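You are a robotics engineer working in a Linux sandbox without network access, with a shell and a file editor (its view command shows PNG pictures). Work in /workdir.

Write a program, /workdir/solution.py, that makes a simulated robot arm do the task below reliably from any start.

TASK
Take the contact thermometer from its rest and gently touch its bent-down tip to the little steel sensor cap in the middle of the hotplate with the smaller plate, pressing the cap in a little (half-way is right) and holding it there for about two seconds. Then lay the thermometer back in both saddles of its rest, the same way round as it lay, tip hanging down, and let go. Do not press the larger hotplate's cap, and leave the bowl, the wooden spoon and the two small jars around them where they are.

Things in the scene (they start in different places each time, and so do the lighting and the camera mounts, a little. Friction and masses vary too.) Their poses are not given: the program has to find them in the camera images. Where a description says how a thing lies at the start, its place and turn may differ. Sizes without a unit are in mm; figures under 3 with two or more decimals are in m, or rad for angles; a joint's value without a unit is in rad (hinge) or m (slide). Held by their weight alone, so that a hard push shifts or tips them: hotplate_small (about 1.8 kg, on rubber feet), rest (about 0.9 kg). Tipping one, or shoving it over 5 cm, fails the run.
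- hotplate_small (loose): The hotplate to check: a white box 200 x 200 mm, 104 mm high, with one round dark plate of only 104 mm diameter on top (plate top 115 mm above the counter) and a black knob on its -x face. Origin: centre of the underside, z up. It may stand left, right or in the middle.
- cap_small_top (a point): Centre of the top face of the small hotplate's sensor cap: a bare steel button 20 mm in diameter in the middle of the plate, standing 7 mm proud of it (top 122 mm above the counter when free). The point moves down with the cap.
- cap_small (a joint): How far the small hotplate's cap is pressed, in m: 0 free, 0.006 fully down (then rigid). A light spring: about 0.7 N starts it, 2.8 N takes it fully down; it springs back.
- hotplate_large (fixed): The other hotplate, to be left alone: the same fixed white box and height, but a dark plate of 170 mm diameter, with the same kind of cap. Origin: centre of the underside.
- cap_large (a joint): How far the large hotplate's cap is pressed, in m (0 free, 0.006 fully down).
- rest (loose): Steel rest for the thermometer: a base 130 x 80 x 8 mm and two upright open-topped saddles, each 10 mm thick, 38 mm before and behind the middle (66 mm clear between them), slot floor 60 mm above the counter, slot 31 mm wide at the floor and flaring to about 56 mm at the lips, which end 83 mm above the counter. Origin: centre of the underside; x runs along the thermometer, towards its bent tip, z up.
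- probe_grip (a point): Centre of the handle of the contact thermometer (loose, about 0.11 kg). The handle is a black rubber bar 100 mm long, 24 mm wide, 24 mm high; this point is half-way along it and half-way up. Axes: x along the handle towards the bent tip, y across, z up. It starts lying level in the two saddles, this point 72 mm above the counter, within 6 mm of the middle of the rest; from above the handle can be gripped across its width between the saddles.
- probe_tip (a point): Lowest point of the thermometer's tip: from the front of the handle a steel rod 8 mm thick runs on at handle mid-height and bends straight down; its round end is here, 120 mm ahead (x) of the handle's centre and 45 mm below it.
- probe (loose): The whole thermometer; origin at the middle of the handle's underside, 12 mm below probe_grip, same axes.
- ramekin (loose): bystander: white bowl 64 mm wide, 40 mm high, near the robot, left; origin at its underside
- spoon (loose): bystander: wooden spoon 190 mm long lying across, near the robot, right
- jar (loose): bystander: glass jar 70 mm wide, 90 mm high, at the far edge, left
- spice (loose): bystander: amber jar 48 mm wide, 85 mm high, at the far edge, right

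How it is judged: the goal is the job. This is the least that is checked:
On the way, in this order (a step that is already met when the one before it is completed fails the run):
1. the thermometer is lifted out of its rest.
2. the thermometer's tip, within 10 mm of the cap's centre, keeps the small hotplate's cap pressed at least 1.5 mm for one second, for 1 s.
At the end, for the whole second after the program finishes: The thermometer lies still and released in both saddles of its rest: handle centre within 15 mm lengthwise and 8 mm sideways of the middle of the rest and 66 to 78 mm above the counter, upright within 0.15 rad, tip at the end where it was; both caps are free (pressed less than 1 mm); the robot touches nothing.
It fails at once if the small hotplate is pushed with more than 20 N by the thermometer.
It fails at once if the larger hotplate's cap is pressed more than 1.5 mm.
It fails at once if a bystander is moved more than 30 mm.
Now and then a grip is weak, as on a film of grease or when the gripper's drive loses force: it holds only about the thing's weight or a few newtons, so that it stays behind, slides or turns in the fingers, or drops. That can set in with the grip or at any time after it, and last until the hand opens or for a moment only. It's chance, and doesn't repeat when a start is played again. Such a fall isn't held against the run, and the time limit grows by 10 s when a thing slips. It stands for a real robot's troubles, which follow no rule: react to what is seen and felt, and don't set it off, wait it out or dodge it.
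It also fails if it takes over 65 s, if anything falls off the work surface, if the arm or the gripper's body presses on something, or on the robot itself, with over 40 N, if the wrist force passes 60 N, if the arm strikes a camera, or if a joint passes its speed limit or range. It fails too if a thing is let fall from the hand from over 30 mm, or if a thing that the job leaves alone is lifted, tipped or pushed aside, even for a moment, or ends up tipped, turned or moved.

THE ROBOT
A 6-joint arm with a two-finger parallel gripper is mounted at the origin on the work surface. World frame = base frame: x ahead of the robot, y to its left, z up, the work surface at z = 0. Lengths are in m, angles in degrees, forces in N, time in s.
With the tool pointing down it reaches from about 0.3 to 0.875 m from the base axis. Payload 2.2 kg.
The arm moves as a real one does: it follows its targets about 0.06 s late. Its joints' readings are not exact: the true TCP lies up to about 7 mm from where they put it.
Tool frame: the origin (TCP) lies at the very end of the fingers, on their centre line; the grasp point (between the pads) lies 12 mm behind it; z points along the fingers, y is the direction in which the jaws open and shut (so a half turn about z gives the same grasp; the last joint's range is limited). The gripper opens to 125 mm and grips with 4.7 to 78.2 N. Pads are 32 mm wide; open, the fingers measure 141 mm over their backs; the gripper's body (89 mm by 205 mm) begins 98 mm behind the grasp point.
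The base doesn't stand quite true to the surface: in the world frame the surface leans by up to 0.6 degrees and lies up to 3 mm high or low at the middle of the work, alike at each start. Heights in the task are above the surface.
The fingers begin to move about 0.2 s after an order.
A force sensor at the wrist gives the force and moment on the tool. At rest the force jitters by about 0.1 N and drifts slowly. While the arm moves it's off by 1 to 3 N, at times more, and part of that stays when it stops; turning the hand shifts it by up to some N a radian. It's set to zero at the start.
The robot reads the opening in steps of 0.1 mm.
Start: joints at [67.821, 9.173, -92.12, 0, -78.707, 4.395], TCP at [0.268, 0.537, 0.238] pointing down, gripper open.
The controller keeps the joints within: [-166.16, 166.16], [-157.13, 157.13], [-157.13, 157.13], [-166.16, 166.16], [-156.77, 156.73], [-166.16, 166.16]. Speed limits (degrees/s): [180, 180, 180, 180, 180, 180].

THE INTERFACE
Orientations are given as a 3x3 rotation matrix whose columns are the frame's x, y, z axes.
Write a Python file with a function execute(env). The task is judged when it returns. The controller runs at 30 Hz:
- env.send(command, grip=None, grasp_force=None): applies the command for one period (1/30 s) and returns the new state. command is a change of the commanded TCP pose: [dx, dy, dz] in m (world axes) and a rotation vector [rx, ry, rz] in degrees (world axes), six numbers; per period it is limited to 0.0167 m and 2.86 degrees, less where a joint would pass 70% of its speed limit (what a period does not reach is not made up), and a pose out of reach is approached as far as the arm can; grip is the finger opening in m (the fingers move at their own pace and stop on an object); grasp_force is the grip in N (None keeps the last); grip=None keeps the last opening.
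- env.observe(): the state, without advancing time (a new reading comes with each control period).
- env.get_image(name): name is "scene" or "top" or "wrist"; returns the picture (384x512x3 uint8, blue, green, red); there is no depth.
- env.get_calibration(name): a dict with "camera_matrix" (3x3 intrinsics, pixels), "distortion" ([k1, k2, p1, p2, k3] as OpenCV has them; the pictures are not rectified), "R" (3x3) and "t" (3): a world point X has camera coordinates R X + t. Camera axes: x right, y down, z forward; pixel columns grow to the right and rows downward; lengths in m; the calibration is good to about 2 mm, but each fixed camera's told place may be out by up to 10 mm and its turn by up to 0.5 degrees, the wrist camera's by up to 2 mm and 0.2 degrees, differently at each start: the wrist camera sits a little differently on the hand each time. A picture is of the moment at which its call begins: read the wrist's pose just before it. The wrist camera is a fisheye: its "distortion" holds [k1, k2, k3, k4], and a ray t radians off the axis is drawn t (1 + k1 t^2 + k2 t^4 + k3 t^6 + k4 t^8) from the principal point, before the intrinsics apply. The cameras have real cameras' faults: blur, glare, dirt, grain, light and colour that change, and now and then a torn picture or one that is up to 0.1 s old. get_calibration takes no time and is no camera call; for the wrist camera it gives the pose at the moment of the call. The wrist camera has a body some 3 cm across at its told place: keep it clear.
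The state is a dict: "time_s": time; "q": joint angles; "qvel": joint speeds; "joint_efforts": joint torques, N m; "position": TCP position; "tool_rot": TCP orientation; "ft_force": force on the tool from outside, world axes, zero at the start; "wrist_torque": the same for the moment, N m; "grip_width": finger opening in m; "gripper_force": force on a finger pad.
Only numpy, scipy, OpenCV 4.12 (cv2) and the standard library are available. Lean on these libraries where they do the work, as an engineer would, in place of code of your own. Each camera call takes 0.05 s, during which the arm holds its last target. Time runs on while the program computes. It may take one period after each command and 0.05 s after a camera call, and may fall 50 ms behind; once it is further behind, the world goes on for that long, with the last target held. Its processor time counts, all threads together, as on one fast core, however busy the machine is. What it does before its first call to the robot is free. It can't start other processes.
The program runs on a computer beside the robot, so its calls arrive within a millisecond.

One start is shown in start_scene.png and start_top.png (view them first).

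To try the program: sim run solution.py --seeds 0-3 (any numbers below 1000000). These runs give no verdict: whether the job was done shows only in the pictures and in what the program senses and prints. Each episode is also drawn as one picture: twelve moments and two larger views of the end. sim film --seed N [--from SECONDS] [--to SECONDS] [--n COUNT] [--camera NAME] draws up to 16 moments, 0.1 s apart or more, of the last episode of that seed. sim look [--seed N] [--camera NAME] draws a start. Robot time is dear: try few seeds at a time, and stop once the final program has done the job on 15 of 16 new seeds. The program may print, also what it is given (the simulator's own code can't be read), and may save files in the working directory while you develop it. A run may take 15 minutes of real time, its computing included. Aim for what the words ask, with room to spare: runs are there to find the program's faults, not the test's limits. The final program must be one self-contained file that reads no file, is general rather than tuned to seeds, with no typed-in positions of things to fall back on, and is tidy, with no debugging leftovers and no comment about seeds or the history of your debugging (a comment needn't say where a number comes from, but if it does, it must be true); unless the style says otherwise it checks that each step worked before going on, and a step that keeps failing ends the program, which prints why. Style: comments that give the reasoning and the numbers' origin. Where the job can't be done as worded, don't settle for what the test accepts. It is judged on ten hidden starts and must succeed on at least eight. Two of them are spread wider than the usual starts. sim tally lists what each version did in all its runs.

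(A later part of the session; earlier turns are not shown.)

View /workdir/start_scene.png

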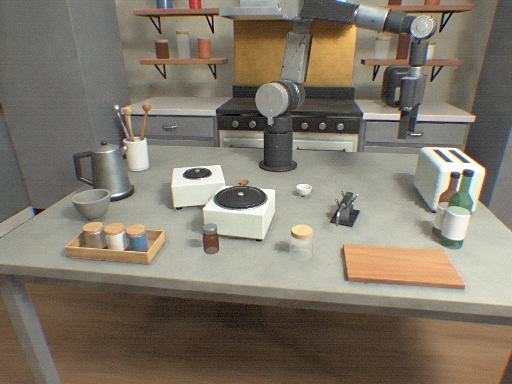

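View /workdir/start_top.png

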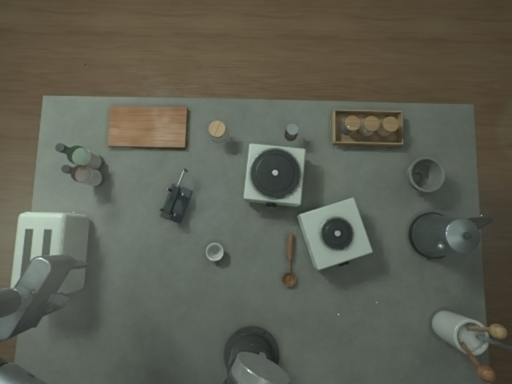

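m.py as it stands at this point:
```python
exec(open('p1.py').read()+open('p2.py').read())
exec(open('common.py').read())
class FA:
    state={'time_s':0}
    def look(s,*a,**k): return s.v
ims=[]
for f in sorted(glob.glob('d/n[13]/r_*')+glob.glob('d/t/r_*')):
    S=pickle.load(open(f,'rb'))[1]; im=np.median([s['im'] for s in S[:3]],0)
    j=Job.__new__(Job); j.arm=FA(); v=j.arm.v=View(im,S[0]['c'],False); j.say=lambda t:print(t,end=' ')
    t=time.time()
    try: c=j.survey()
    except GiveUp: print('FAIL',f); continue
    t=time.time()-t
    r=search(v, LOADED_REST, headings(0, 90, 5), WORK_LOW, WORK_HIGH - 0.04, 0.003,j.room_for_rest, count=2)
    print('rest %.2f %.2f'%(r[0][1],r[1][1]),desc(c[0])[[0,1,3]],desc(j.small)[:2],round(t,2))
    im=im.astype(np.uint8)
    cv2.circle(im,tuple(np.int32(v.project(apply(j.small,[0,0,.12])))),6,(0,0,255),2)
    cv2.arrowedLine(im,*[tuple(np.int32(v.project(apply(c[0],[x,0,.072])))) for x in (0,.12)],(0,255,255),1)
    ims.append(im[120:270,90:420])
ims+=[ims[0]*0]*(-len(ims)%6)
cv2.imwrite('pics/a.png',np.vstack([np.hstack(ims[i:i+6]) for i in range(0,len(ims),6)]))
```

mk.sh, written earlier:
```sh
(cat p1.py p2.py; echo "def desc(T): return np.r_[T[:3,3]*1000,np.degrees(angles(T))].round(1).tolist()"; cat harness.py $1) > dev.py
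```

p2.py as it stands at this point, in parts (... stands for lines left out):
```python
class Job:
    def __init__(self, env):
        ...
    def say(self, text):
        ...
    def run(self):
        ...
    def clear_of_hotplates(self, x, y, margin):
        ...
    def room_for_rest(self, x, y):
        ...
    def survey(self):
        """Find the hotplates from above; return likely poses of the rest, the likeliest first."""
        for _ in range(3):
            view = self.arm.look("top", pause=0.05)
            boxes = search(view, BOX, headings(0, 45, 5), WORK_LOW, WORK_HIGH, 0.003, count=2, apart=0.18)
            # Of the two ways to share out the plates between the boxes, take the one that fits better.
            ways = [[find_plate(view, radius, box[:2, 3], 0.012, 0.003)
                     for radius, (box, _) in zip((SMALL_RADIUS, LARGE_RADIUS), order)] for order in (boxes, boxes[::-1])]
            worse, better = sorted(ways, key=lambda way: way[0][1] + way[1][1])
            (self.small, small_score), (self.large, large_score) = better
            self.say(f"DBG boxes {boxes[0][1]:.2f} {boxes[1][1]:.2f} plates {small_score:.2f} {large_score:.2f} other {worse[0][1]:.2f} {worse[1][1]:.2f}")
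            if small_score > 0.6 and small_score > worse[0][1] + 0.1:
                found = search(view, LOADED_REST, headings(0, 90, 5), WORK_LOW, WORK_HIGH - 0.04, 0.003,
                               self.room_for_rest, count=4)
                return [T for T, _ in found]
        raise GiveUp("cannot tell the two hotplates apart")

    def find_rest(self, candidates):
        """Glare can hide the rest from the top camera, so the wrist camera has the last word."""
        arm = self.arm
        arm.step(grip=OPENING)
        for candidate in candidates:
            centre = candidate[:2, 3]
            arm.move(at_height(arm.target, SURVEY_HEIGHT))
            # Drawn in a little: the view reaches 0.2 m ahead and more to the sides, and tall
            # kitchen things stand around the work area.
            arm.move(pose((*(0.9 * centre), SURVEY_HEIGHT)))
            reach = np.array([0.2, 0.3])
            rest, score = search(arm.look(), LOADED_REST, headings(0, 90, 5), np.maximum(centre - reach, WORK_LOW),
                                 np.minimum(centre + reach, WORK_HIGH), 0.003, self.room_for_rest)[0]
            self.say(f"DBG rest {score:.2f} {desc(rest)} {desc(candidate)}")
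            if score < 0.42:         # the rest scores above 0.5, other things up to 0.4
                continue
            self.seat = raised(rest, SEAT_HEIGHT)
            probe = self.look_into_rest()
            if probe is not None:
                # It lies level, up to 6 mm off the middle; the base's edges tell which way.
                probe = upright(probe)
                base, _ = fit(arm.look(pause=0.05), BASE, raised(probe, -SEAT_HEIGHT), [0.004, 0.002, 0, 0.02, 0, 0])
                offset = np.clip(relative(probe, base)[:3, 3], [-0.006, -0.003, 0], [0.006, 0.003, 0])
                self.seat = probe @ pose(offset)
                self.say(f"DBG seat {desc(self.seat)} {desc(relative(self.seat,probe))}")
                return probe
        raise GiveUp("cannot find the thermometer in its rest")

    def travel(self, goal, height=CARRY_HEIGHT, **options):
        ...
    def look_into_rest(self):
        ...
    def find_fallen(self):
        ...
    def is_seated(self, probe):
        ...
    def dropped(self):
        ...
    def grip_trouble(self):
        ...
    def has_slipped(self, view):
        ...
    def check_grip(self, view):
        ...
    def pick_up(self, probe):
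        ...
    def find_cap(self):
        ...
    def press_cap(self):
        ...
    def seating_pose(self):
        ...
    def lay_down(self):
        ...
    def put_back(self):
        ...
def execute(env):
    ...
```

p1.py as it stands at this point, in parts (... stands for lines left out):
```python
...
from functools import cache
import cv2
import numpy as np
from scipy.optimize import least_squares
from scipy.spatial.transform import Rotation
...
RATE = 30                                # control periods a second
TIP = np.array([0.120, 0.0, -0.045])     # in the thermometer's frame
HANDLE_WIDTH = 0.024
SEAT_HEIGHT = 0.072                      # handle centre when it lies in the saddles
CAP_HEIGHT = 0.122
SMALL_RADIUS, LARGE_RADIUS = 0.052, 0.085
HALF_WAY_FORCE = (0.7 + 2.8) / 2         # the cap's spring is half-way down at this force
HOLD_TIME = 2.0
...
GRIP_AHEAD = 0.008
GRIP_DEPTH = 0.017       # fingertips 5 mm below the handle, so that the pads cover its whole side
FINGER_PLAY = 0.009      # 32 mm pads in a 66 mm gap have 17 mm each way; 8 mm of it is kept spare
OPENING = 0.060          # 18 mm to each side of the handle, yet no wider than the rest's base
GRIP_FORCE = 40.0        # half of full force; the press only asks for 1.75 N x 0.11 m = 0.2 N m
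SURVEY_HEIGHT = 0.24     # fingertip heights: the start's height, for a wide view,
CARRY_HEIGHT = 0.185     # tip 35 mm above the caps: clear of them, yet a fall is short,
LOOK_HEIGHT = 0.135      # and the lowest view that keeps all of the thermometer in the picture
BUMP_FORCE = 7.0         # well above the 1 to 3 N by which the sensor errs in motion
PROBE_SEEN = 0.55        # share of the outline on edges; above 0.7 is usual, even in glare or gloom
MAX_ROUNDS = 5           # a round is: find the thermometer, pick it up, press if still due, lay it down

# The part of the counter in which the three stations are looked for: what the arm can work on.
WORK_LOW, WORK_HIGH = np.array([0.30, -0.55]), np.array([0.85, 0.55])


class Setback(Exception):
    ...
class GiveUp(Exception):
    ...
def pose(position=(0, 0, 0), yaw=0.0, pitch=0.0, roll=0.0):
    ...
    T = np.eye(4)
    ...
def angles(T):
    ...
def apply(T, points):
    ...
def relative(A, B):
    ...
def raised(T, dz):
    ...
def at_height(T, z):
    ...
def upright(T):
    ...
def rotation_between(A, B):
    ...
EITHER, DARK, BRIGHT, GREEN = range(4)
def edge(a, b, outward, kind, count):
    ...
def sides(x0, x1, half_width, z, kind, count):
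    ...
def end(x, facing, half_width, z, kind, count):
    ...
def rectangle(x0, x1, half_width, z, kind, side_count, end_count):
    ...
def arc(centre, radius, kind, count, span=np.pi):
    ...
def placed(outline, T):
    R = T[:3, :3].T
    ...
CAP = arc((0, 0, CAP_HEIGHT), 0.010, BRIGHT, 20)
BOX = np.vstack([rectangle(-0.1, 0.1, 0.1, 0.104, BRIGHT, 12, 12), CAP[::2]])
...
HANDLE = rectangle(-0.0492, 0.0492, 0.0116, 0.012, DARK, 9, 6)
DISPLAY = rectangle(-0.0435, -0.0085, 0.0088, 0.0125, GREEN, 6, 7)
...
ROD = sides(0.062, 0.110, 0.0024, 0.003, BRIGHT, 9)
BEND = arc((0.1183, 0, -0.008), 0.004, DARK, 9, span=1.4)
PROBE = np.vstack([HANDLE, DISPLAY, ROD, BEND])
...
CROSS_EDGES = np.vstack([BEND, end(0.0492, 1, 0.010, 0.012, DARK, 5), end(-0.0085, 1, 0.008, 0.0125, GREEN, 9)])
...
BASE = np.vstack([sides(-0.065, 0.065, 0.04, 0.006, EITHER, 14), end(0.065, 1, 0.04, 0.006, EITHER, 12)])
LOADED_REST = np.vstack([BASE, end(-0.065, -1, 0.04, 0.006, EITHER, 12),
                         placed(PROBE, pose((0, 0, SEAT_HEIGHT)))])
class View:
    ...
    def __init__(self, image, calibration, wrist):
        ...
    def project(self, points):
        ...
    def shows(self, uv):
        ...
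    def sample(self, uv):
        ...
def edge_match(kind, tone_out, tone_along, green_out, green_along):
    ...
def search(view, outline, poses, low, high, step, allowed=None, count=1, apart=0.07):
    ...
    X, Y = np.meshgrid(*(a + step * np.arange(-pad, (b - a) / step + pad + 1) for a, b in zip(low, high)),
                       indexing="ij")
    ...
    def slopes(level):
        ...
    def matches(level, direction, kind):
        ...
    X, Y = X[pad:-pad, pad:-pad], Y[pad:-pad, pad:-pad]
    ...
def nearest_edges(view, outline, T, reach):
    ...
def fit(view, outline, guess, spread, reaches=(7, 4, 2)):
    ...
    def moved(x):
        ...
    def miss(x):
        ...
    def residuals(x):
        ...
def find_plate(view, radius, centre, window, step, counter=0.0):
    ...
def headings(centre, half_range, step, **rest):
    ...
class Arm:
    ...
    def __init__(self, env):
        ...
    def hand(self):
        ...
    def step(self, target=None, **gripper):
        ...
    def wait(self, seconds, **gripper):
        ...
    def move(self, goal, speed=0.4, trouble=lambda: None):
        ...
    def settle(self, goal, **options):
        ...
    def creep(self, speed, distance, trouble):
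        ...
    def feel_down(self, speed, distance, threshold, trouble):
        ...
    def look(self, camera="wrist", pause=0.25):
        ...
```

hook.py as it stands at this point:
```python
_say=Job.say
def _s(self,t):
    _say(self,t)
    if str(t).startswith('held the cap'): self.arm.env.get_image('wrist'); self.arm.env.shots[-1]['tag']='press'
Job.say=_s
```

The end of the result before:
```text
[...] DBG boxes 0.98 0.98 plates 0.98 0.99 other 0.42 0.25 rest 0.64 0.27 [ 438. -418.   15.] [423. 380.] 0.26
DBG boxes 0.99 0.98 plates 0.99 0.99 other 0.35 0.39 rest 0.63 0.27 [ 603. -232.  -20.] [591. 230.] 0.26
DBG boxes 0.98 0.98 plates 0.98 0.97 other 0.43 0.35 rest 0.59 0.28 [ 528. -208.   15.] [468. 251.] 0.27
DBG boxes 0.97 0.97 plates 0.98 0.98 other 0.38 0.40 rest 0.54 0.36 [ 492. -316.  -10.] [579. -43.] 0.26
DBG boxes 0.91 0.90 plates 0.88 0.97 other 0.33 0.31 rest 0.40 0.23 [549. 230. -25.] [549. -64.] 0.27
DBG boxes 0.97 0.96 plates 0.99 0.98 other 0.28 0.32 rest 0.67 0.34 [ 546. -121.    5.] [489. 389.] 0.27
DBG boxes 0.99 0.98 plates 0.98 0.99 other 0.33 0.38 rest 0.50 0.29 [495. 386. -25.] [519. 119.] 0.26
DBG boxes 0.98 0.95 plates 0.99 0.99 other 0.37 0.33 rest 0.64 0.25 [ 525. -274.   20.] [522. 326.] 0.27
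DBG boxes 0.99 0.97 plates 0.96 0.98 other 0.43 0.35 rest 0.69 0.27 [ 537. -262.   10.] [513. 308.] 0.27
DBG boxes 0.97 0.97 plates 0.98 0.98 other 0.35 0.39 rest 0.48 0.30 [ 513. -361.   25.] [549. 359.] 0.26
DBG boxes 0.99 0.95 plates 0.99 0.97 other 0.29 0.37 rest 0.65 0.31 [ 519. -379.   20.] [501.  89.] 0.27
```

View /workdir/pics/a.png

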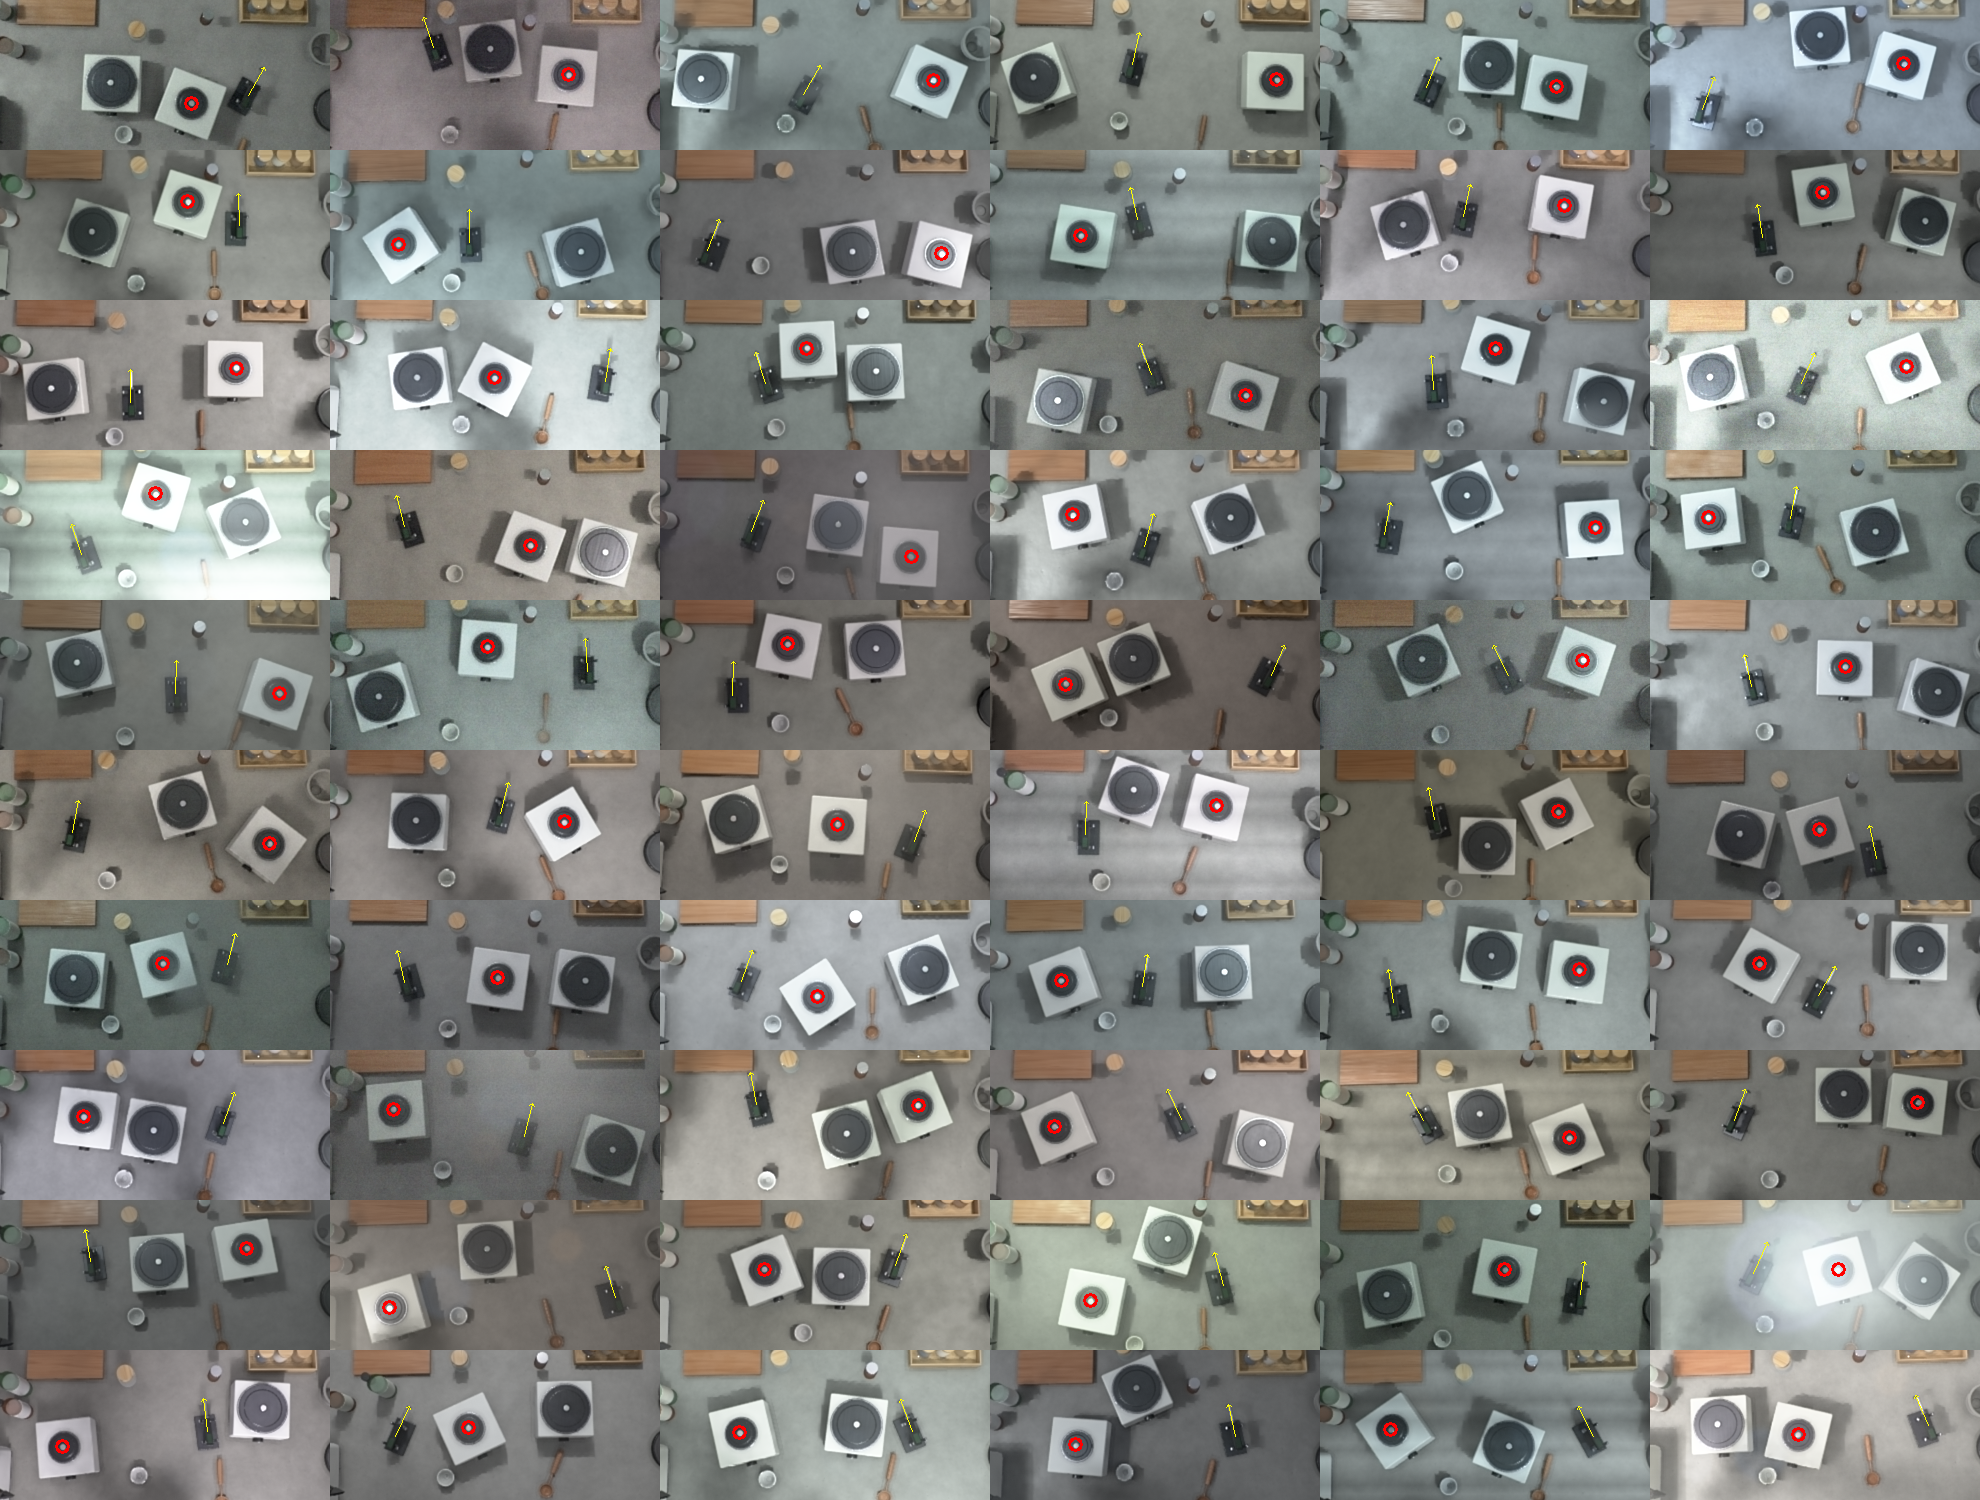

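```bash
cd /workdir; python3 - <<'E'
import re
s=open('p2.py').read()
def rep(a,b):
    global s
    assert s.count(a)==1,a
    s=s.replace(a,b)
rep('''                found = search(view, LOADED_REST, headings(0, 90, 5), WORK_LOW, WORK_HIGH - 0.04, 0.003,
                               self.room_for_rest, count=4)
                return [T for T, _ in found]
''','''                return search(view, LOADED_REST, headings(0, 90, 5), WORK_LOW, WORK_HIGH - 0.04, 0.003,
                              self.room_for_rest, count=4)
''')
rep("return likely poses of the rest, the likeliest first","return likely (pose, score) pairs for the rest, best first")
rep("for candidate in candidates:","for candidate, top_score in candidates:")
rep('''            if score < 0.42:         # the rest scores above 0.5, other things up to 0.4
                continue
            self.seat = raised(rest, SEAT_HEIGHT)
''','''            if max(score, top_score) < REST_SEEN:
                continue
            self.seat = raised(rest if score > REST_SEEN else candidate, SEAT_HEIGHT)
''')
open('p2.py','w').write(s)
s=open('p1.py').read()
rep("PROBE_SEEN = 0.55 ","REST_SEEN = 0.40         # search score: the rest usually gets 0.5 to 0.7, other things less than 0.4\nPROBE_SEEN = 0.55 ")
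open('p1.py','w').write(s)
K=dict(re.findall(r'seed (\d+):.*\n.*\n.*\n\s+key (\S+)',open('o1.txt').read()))
open('keys.py','w').write('_SEED=%r\n'%{v:int(k) for k,v in K.items()})
E
cat > inj2.py <<'E'
class _Env2(_Env):
    def __init__(s,e):
        super().__init__(e); s.mode=_MODES.get(_SEED.get('%.5f'%e.get_calibration('top')['t'][0])); s.left=None; s.closed=False; s.n=0; s.top=False; s.fake=0
    def send(s,c,grip=None,grasp_force=None):
        if grip is not None: s.closed=grip==0; s.n=0
        s.n+=1; st=s.e.observe(); z=st['position'][2]; c=np.array(c)
        if s.mode:
            when,periods,width,fake=s.mode
            s.top|=s.closed and z>.18
            hit={'grip':s.closed,'up':s.closed and z>.10,'transit':s.closed and np.hypot(*c[:2])>.006,'hold':s.top and z<.149 and not c.any() and st['ft_force'][2]>0.3,
                 'return':_FLAG and np.hypot(*c[:2])>.006,'lower':_FLAG and z<.115}[when]
            if s.left is None and hit: s.left=periods; print('INJECT',s.mode,round(st['time_s'],1)); s.fake=periods+15 if fake else 0
            if s.left is not None and s.left>=0:
                if not s.closed: s.left=-1
                else: grip=width if s.left else 0.0; s.left-=1
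        r=super().send(c,grip,grasp_force); s.fake-=1
        if s.fake>0 and .02<r['grip_width']<.03: r=dict(r,gripper_force=40.)
        return r
_FLAG=[]
_say2=Job.say
def _s2(self,t):
    _say2(self,t)
    if str(t).startswith('held the cap'): _FLAG.append(1)
Job.say=_s2
E
echo "_MODES={8:('transit',1,.0245,0),9:('hold',1,.0245,1),10:('hold',8,.027,0),11:('up',8,.027,1),12:('lower',8,.027,1),14:('grip',999,.0243,1),15:('return',1,.0245,1)}" > modes.py
sh mk.sh "hook.py keys.py modes.py inj2.py"; sim run dev.py --seeds 8-15 > o2.txt;  sim run dev.py --seeds 19 >> o2.txt; grep -vE "drawn|printed|DBG (force|boxes|rest|seat)" o2.txt | cut -c1-140
```

```text
seed 8: ran (50.18 s, 1.76 s of it while the program computed)
  peaks (forces smoothed over 0.04 s; joint_speed as a share of its limit): {'wrist_N': 6.61, 'joint_speed': 0.24}
    key -0.02769
      4.4 s: DBG look 0.88 [-1.2, -2.1, -4.6, -0.5, 0.1, 0.0]
      7.4 s: DBG grip 0.95 [-7.7, -0.3, 16.6, -0.0, -0.2, -0.0] [-8.4, -0.1, 16.4, -0.0, 0.0, 0.1]
      8.0 s: DBG held 0.95 0.95 [-0.4, 0.0, -1.5, 0.0, -1.2, 0.0] F 40
      9.1 s: DBG held 0.96 0.96 [-0.2, -0.0, -0.7, 0.0, -0.6, -0.0] F 40
      9.1 s: lifted the thermometer
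    INJECT ('transit', 1, 0.0245, 0) 9.6
     10.1 s: the grip is weak
     10.1 s: DBG held 0.77 0.77 [0.1, 0.0, -2.1, -0.0, 0.3, -0.0] F 40
     11.2 s: DBG held 0.95 0.96 [-0.5, 0.0, -4.3, 0.0, -1.7, -0.0] F 40
     12.6 s: DBG held 0.94 0.95 [-0.5, 0.0, -3.3, -0.0, -1.4, 0.0] F 40
     14.9 s: DBG down -0.6660570593415679 [0.2, 0.2, 2.3, 0.0, -0.0, -0.1]
     16.5 s: DBG look 0.88 [-0.3, 0.8, -0.2, -0.0, -0.2, 0.0]
     19.2 s: DBG grip 0.95 [-8.2, -0.3, 16.6, 0.0, -0.4, -0.0] [-8.6, 0.1, 16.3, -0.0, -0.2, 0.2]
     19.8 s: DBG held 0.95 0.95 [-0.3, 0.0, -1.4, -0.0, -1.0, -0.0] F 40
     20.9 s: DBG held 0.96 0.96 [-0.3, 0.0, -2.2, 0.0, -1.7, -0.0] F 40
     20.9 s: lifted the thermometer
     21.6 s: the grip is weak
     21.7 s: DBG held 0.95 0.96 [-0.4, 0.0, -5.4, 0.0, -0.6, 0.0] F 40
     22.6 s: DBG held 0.95 0.96 [-0.5, 0.0, -5.4, -0.0, -0.9, 0.0] F 40
     24.0 s: DBG held 0.94 0.95 [-0.4, 0.0, -5.2, -0.0, -0.6, 0.0] F 40
     25.9 s: DBG down -0.784117319815087 [0.3, 0.2, 4.4, 0.0, -0.0, -0.1]
     27.5 s: DBG look 0.88 [-0.2, 0.8, 0.5, -0.0, -0.1, 0.0]
     30.2 s: DBG grip 0.95 [-8.4, -0.4, 16.0, 0.0, -0.3, -0.0] [-8.6, 0.0, 16.3, -0.0, -0.1, 0.1]
     30.8 s: DBG held 0.95 0.95 [-0.0, 0.0, -0.1, -0.0, -0.1, 0.0] F 40
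     32.0 s: DBG held 0.96 0.96 [-0.4, 0.0, -2.2, -0.0, -1.7, 0.0] F 40
     32.0 s: lifted the thermometer
     33.8 s: DBG held 0.96 0.96 [0.1, 0.0, 0.4, 0.0, 0.8, 0.0] F 40
     33.8 s: DBG cap 0.91 0.99 [663.5, -25.0, -1.9, 0.0, 0.0, 0.0] [665.0, -24.5, -4.6, 0.0, 0.0, 0.0] [669.0, -34.0, 0.0, 0.0, 0.0, 0.0]
     38.3 s: DBG touch [0.1 0.  0.4]
     41.2 s: held the cap down with 1.74 N for 2 s
     41.8 s: DBG held 0.70 0.76 [-2.0, 0.0, -0.3, 0.0, 12.0, -0.0] F 40
     43.2 s: DBG held 0.96 0.96 [-0.1, 0.0, -0.3, 0.0, -0.3, 0.0] F 40
     44.6 s: DBG held 0.95 0.95 [-0.3, 0.0, -1.7, -0.0, -1.3, 0.0] F 40
     47.1 s: DBG down -0.6448103384494621 [0.2, 0.3, 0.4, 0.0, -0.0, -0.1]
     48.7 s: DBG look 0.88 [-0.2, 0.8, 0.4, -0.0, -0.2, 0.0]
     48.7 s: done: the thermometer is back in its rest
seed 9: ran (26.62 s, 0.87 s of it while the program computed)
  peaks (forces smoothed over 0.04 s; joint_speed as a share of its limit): {'wrist_N': 3.78, 'joint_speed': 0.26}
    key 0.02152
      5.0 s: DBG look 0.80 [0.6, -1.0, -2.8, 1.0, 0.0, -0.0]
      7.9 s: DBG grip 0.86 [-5.7, -1.6, 16.6, 0.1, -0.5, 0.0] [-6.0, -0.5, 16.3, -0.0, 0.0, 0.1]
      8.5 s: DBG held 0.86 0.86 [-0.1, -0.0, -2.1, 0.0, -0.6, 0.0] F 40
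      9.7 s: DBG held 0.83 0.84 [0.3, 0.0, 0.6, -0.0, 2.0, -0.0] F 40
      9.7 s: lifted the thermometer
     11.7 s: DBG held 0.90 0.93 [0.1, -0.0, -5.7, 0.0, 1.5, -0.0] F 40
     11.7 s: DBG cap 0.85 0.99 [576.7, -311.4, -3.1, 0.0, 0.0, 0.0] [576.5, -311.0, -2.8, 0.0, 0.0, 0.0] [588.0, -313.0, 0.0, 0.0, 0.0, 0.0]
     14.6 s: DBG touch [0.2 0.  8.7]
     17.1 s: held the cap down with 1.78 N for 2 s
     17.7 s: DBG held 0.53 0.69 [-1.6, -0.0, -4.8, -0.0, 12.4, 0.0] F 40
     19.8 s: DBG held 0.56 0.71 [1.2, 0.0, 1.0, -0.0, -8.5, 0.0] F 40
     21.4 s: DBG held 0.87 0.87 [0.4, 0.0, -0.1, -0.0, -1.9, -0.0] F 40
     23.6 s: DBG down -1.2421561842444628 [-0.5, 0.3, 1.3, 0.0, -0.0, -0.1]
    INJECT ('hold', 1, 0.0245, 1) 23.6
     25.2 s: DBG look 0.82 [0.4, 0.8, 0.8, 0.1, -0.0, -0.0]
     25.2 s: done: the thermometer is back in its rest
seed 10: ran (31.12 s, 1.42 s of it while the program computed)
  peaks (forces smoothed over 0.04 s; joint_speed as a share of its limit): {'wrist_N': 4.01, 'joint_speed': 0.25}
    key -0.01921
      4.8 s: DBG look 0.90 [2.0, -3.8, -6.7, 1.7, -0.1, -0.0]
      7.8 s: DBG grip 0.93 [-7.7, 0.3, 17.6, 0.1, -0.8, 0.0] [-8.2, -0.2, 16.5, -0.0, 0.0, 0.1]
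      8.4 s: DBG held 0.94 0.95 [-0.2, 0.0, -0.8, -0.0, -1.2, 0.0] F 40
      9.6 s: DBG held 0.96 0.96 [-0.1, 0.0, -0.3, -0.0, -0.3, 0.0] F 40
      9.6 s: lifted the thermometer
     11.6 s: DBG held 0.96 0.97 [-0.4, -0.0, -2.9, 0.0, -1.2, 0.0] F 40
     11.6 s: DBG cap 0.85 0.99 [607.1, -272.3, -4.7, 0.0, 0.0, 0.0] [608.0, -270.5, -6.7, 0.0, 0.0, 0.0] [609.0, -280.0, 0.0, 0.0, 0.0, 0.0]
     15.7 s: DBG touch [0.1 0.1 2.7]
    INJECT ('hold', 8, 0.027, 0) 16.5
     18.1 s: the cap is not half-way down (-0.0 N)
     21.0 s: DBG look 0.21 [29.6, -10.7, -10.4, -7.6, -0.1, -0.0]
     21.4 s: DBG look 0.21 [29.9, -10.4, -9.3, -7.7, -0.1, -0.0]
     23.8 s: DBG fallen 0.38 [409.2, -188.0, 118.3, -24.1, -10.9, 0.0]
     25.7 s: DBG near 0.31 [408.3, -199.5, 100.9, -15.9, -11.6, -1.8]
     27.2 s: DBG fallen 0.41 [452.1, 65.2, 14.3, -18.0, -10.9, 0.0]
     29.7 s: DBG near 0.15 [439.3, 76.7, 13.4, -21.5, -11.4, 0.5]
     29.7 s: stopped: the thermometer has fallen and does not lie where and how it could be picked up
seed 11: ran (35.8 s, 1.08 s of it while the program computed)
  peaks (forces smoothed over 0.04 s; joint_speed as a share of its limit): {'wrist_N': 4.35, 'joint_speed': 0.23}
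    key 0.02158
      4.2 s: DBG look 0.87 [-0.1, -1.2, -6.2, 0.8, 0.1, 0.0]
      7.2 s: DBG grip 0.94 [-7.7, -1.3, 15.9, 0.1, -0.5, 0.0] [-8.2, -0.4, 16.5, -0.0, 0.0, 0.1]
      7.8 s: DBG held 0.94 0.94 [-0.4, -0.0, -2.0, 0.0, -1.5, -0.0] F 40
    INJECT ('up', 8, 0.027, 1) 8.4
      9.0 s: the thermometer has left the fingers
     10.6 s: DBG look 0.88 [1.6, 0.6, -1.0, -0.7, -0.1, 0.0]
     13.3 s: DBG grip 0.93 [-7.1, -1.3, 16.6, 0.0, -0.5, -0.0] [-7.7, -0.1, 16.5, -0.0, -0.1, 0.1]
     13.9 s: DBG held 0.94 0.95 [-0.4, 0.0, -1.7, -0.0, -1.6, 0.0] F 40
     15.1 s: DBG held 0.95 0.95 [0.1, -0.0, -0.3, -0.0, -0.4, -0.0] F 40
     15.1 s: lifted the thermometer
     17.0 s: DBG held 0.95 0.94 [-0.1, 0.0, -0.2, -0.0, -0.6, 0.0] F 40
     17.0 s: DBG cap 0.92 0.99 [660.1, 54.9, -3.2, 0.0, 0.0, 0.0] [660.5, 56.5, -6.2, 0.0, 0.0, 0.0] [657.0, 53.0, 0.0, 0.0, 0.0, 0.0]
     21.3 s: DBG touch [ 0.1 -0.   1.3]
     24.6 s: held the cap down with 1.75 N for 2 s
     25.3 s: DBG held 0.56 0.72 [-2.0, 0.0, -0.2, -0.0, 13.0, -0.0] F 40
     27.3 s: DBG held 0.53 0.76 [1.2, -0.0, -2.8, -0.0, -11.2, -0.0] F 40
     28.9 s: DBG held 0.69 0.95 [1.0, 0.0, 1.6, 0.0, -3.2, -0.0] F 40
     28.9 s: the thermometer has slipped in the fingers
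     29.2 s: DBG held 0.95 0.95 [0.1, 0.0, 0.0, 0.0, -0.3, 0.0] F 40
     30.1 s: DBG held 0.95 0.95 [-0.1, 0.0, -0.7, -0.0, -0.4, -0.0] F 40
     32.8 s: DBG down -0.7843667397520979 [-0.3, -0.2, -1.0, 0.0, -0.0, -0.1]
     34.4 s: DBG look 0.88 [-0.6, -0.1, -0.4, 0.2, -0.1, 0.0]
     34.4 s: done: the thermometer is back in its rest
seed 12: ran (25.26 s, 0.79 s of it while the program computed)
  peaks (forces smoothed over 0.04 s; joint_speed as a share of its limit): {'wrist_N': 3.07, 'joint_speed': 0.26}
    key 0.00039
      4.4 s: DBG look 0.71 [1.0, -6.0, -3.2, 2.9, -0.4, -0.0]
      7.3 s: DBG grip 0.90 [-8.0, -2.0, 18.1, 0.4, -0.2, 0.0] [-8.3, -0.5, 16.4, -0.0, 0.0, 0.1]
      7.9 s: DBG held 0.90 0.90 [-0.1, 0.0, 1.1, 0.0, 0.3, -0.0] F 40
      9.1 s: DBG held 0.86 0.90 [0.2, 0.0, 0.9, 0.0, 0.5, -0.0] F 40
      9.1 s: lifted the thermometer
     11.1 s: DBG held 0.88 0.90 [-0.3, -0.0, -0.7, -0.0, -0.2, -0.0] F 40
     11.1 s: DBG cap 0.89 0.99 [579.8, -241.9, -0.4, 0.0, 0.0, 0.0] [581.0, -240.5, -3.2, 0.0, 0.0, 0.0] [579.0, -241.0, 0.0, 0.0, 0.0, 0.0]
     15.3 s: DBG touch [ 0.  -0.2  1.6]
     18.1 s: held the cap down with 1.85 N for 2 s
     18.7 s: DBG held 0.45 0.67 [-1.6, -0.0, 2.3, -0.0, 11.7, 0.0] F 40
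     20.8 s: DBG held 0.46 0.70 [1.4, 0.0, -0.9, -0.0, -9.1, 0.0] F 40
    INJECT ('lower', 8, 0.027, 1) 21.8
     22.4 s: the thermometer has left the fingers
     23.8 s: DBG look 0.67 [1.9, 0.3, -0.4, -0.3, -0.2, 0.0]
     23.8 s: done: the thermometer is back in its rest
seed 13: ran (30.15 s, 0.97 s of it while the program computed)
  peaks (forces smoothed over 0.04 s; joint_speed as a share of its limit): {'wrist_N': 3.64, 'joint_speed': 0.26}
    key 0.01892
      5.0 s: DBG look 0.95 [0.9, 0.1, -3.3, -0.7, -0.1, -0.0]
      7.9 s: DBG grip 0.94 [-7.9, -1.7, 15.3, 0.3, -0.9, 0.0] [-8.4, -0.2, 16.4, -0.0, 0.0, 0.1]
      8.5 s: DBG held 0.94 0.95 [-0.4, -0.0, -2.4, 0.0, -1.8, -0.0] F 40
      9.7 s: DBG held 0.92 0.95 [-0.4, -0.0, -2.4, -0.0, -2.0, 0.0] F 40
      9.7 s: lifted the thermometer
     11.7 s: DBG held 0.95 0.95 [-0.2, 0.0, 0.6, -0.0, 0.3, -0.0] F 40
     11.7 s: DBG cap 0.88 0.99 [472.8, -301.7, -0.9, 0.0, 0.0, 0.0] [471.5, -302.0, -3.3, 0.0, 0.0, 0.0] [483.0, -301.0, 0.0, 0.0, 0.0, 0.0]
     16.1 s: DBG touch [-0.  -0.1  0.7]
     19.0 s: held the cap down with 1.77 N for 2 s
     19.6 s: DBG held 0.58 0.74 [-2.4, -0.0, -0.6, 0.0, 12.2, 0.0] F 40
     21.8 s: DBG held 0.50 0.69 [1.4, 0.0, -2.8, -0.0, -10.2, 0.0] F 40
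     23.3 s: DBG held 0.65 0.95 [1.1, -0.0, 1.8, 0.0, -3.6, 0.0] F 40
     23.3 s: the thermometer has slipped in the fingers
     23.6 s: DBG held 0.95 0.95 [-0.1, -0.0, -1.0, 0.0, -0.7, -0.0] F 40
     24.5 s: DBG held 0.96 0.95 [0.3, -0.0, 0.8, -0.0, 0.8, 0.0] F 40
     27.1 s: DBG down -1.0435363334443837 [-0.5, 0.2, -1.2, 0.0, -0.0, -0.1]
     28.7 s: DBG look 0.92 [-0.6, 0.0, 0.2, 0.3, -0.3, 0.0]
     28.7 s: done: the thermometer is back in its rest
seed 14: ran (33.66 s, 1.04 s of it while the program computed)
  peaks (forces smoothed over 0.04 s; joint_speed as a share of its limit): {'wrist_N': 4.39, 'joint_speed': 0.25}
    key -0.01083
      4.8 s: DBG look 0.92 [0.4, -2.7, -3.8, 1.8, -0.3, 0.0]
    INJECT ('grip', 999, 0.0243, 1) 7.0
      7.7 s: DBG grip 0.96 [-7.6, -1.5, 14.8, 0.3, -0.8, 0.0] [-8.3, -0.2, 16.5, -0.0, 0.0, 0.1]
      8.3 s: DBG held 0.27 0.95 [-1.0, -0.0, -15.4, 0.0, -0.4, 0.0] F 40
      8.3 s: the thermometer has slipped in the fingers
      8.6 s: DBG held 0.96 0.96 [0.0, -0.0, -1.7, -0.0, -1.2, 0.0] F 40
     10.3 s: DBG down None [-0.9, 0.2, -5.2, 0.0, -0.0, -0.2]
     10.3 s: the saddles were not felt
     11.8 s: DBG look 0.88 [-2.5, 0.8, 0.4, -0.5, -0.3, 0.0]
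     14.6 s: DBG grip 0.95 [-8.6, -1.6, 14.3, 0.0, -0.9, -0.0] [-8.6, -0.1, 16.2, -0.0, -0.3, 0.1]
     15.2 s: DBG held 0.95 0.95 [-0.4, -0.0, -1.6, 0.0, -1.5, 0.0] F 40
     16.3 s: DBG held 0.94 0.95 [-0.4, 0.0, -1.5, -0.0, -1.7, -0.0] F 40
     16.3 s: lifted the thermometer
     17.9 s: DBG held 0.95 0.96 [-0.7, 0.0, -4.7, 0.0, -0.5, 0.0] F 40
     17.9 s: DBG cap 0.85 0.99 [488.1, 251.9, -3.2, 0.0, 0.0, 0.0] [488.0, 250.0, -3.8, 0.0, 0.0, 0.0] [489.0, 260.0, 0.0, 0.0, 0.0, 0.0]
     22.0 s: DBG touch [ 0.1 -0.   1.9]
     24.9 s: held the cap down with 1.80 N for 2 s
     25.6 s: DBG held 0.57 0.70 [-2.7, -0.0, -5.4, 0.0, 9.2, 0.0] F 40
     27.0 s: DBG held 0.94 0.95 [-0.8, 0.0, -5.3, -0.0, -1.7, 0.0] F 40
     28.4 s: DBG held 0.96 0.96 [-0.9, 0.0, -5.5, 0.0, -1.8, -0.0] F 40
     30.6 s: DBG down -1.2589653166200678 [0.3, 0.1, 2.4, 0.0, -0.0, -0.1]
     32.2 s: DBG look 0.91 [-0.2, 1.0, 0.3, -0.2, -0.3, 0.0]
     32.2 s: done: the thermometer is back in its rest
seed 15: ran (27.18 s, 0.8 s of it while the program computed)
  peaks (forces smoothed over 0.04 s; joint_speed as a share of its limit): {'wrist_N': 5.3, 'joint_speed': 0.23}
    key 0.01430
      4.3 s: DBG look 0.89 [-0.5, -2.6, -4.4, -0.0, -0.1, 0.0]
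      7.2 s: DBG grip 0.91 [-2.1, 0.6, 14.3, -0.4, -0.7, -0.0] [-3.5, -0.1, 16.2, -0.0, 0.0, 0.1]
      7.8 s: DBG held 0.96 0.96 [-0.3, 0.0, -1.6, 0.0, -1.4, -0.0] F 40
      9.0 s: DBG held 0.96 0.96 [-0.6, 0.0, -2.4, 0.0, -2.0, -0.0] F 40
      9.0 s: lifted the thermometer
     10.6 s: DBG held 0.96 0.97 [-0.7, 0.0, -2.8, 0.0, -2.1, 0.0] F 40
     10.6 s: DBG cap 0.87 0.99 [632.0, 91.4, -5.3, 0.0, 0.0, 0.0] [632.0, 92.5, -4.4, 0.0, 0.0, 0.0] [636.0, 92.0, 0.0, 0.0, 0.0, 0.0]
     15.3 s: DBG touch [ 0.  0. -1.]
     18.2 s: held the cap down with 1.70 N for 2 s
     18.9 s: DBG held 0.58 0.71 [-3.0, 0.0, -2.1, -0.0, 15.4, 0.0] F 40
    INJECT ('return', 1, 0.0245, 1) 19.4
     20.2 s: DBG held 0.91 0.95 [-0.4, 0.0, -3.1, 0.0, -2.4, 0.0] F 40
     21.6 s: DBG held 0.91 0.94 [-0.4, -0.0, -3.0, 0.0, -2.1, 0.0] F 40
     24.1 s: DBG down -0.7322165790271905 [0.3, 0.2, -0.5, 0.0, -0.0, -0.1]
     25.7 s: DBG look 0.90 [-0.7, 1.2, 0.9, -0.2, -0.1, 0.0]
     25.7 s: done: the thermometer is back in its rest
8 run
seed 19: ran (30.17 s, 0.82 s of it while the program computed)
  peaks (forces smoothed over 0.04 s; joint_speed as a share of its limit): {'wrist_N': 4.04, 'joint_speed': 0.3}
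    key -0.00131
      4.2 s: DBG look 0.91 [2.4, -1.8, -6.3, 1.1, -0.1, 0.0]
      7.2 s: DBG grip 0.97 [-5.8, -0.1, 15.4, -0.2, -1.0, -0.0] [-6.0, -0.5, 16.3, -0.0, 0.0, 0.1]
      7.7 s: DBG held 0.97 0.98 [-0.3, 0.0, -1.1, -0.0, -0.7, -0.0] F 40
      8.9 s: DBG held 0.97 0.98 [-0.5, 0.0, -1.2, -0.0, -1.3, -0.0] F 40
      8.9 s: lifted the thermometer
     12.5 s: DBG held 0.97 0.98 [-0.8, 0.0, -0.2, 0.0, -0.8, -0.0] F 40
     12.5 s: DBG cap 0.89 1.00 [459.8, -403.0, -2.6, 0.0, 0.0, 0.0] [459.5, -402.5, -6.3, 0.0, 0.0, 0.0] [471.0, -397.0, 0.0, 0.0, 0.0, 0.0]
     16.4 s: DBG touch [-0.  -0.1  3.4]
     19.3 s: held the cap down with 1.71 N for 2 s
     19.9 s: DBG held 0.96 0.97 [-0.3, 0.0, -0.3, -0.0, -0.3, 0.0] F 40
     23.2 s: DBG held 0.97 0.98 [-0.5, 0.0, -1.4, -0.0, -1.3, 0.0] F 40
     24.6 s: DBG held 0.97 0.98 [-0.4, 0.0, -0.9, -0.0, -0.5, -0.0] F 40
     27.1 s: DBG down -1.0134957104029434 [0.2, 0.2, -0.3, 0.0, -0.0, -0.1]
     28.7 s: DBG look 0.92 [-0.2, 1.2, -0.0, -0.4, -0.3, 0.0]
     28.7 s: done: the thermometer is back in its rest
1 run
```

```bash
cd /workdir; mkdir -p d/n4; mv d/r_*.pkl d/n4/; cat > m.py <<'E'
import pickle,numpy as np,cv2
L,S=pickle.load(open('d/n4/r_-0.02769.pkl','rb'))
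print([(round(l['time_s'],2),round(l['grip_width']*1000,2),round(l['gripper_force'],1)) for l in L if 21.1<l['time_s']<22.0])
ims=[]
import glob
for f in sorted(glob.glob('d/n[34]/r_*')):
    for s in pickle.load(open(f,'rb'))[1]:
        if s.get('tag'): im=s['im']; ims.append(cv2.resize((255*np.clip(im/np.percentile(im,98),0,1)**.55).astype(np.uint8)[:90,210:300],None,fx=2.5,fy=2.5,interpolation=cv2.INTER_CUBIC))
ims+=[ims[0]*0]*(-len(ims)%6)
cv2.imwrite('pics/a.png',np.vstack([np.hstack(ims[i:i+6]) for i in range(0,len(ims),6)]))
E
python3 m.py; grep "seed 10 drawn" o2.txt; cp $(grep "seed 10 drawn" o2.txt | awk '{print $NF}') pics/b.png
```

View /workdir/pics/a.png

View /workdir/pics/b.png

```text
[(21.18, 23.71, 40.0), (21.22, 23.71, 40.0), (21.25, 23.71, 40.0), (21.28, 23.71, 40.0), (21.32, 23.71, 40.0), (21.35, 23.71, 40.0), (21.38, 23.71, 40.0), (21.42, 23.92, 13.1), (21.45, 23.92, 8.4), (21.48, 23.92, 7.6), (21.52, 23.82, 40.0), (21.55, 23.82, 40.0), (21.58, 23.82, 40.0), (21.62, 23.82, 40.0), (21.65, 23.82, 40.0), (21.68, 23.82, 40.0), (21.72, 23.82, 40.0), (21.98, 23.82, 40.0)]
seed 10 drawn, picture: /workdir/pics/film_98_10.png
```

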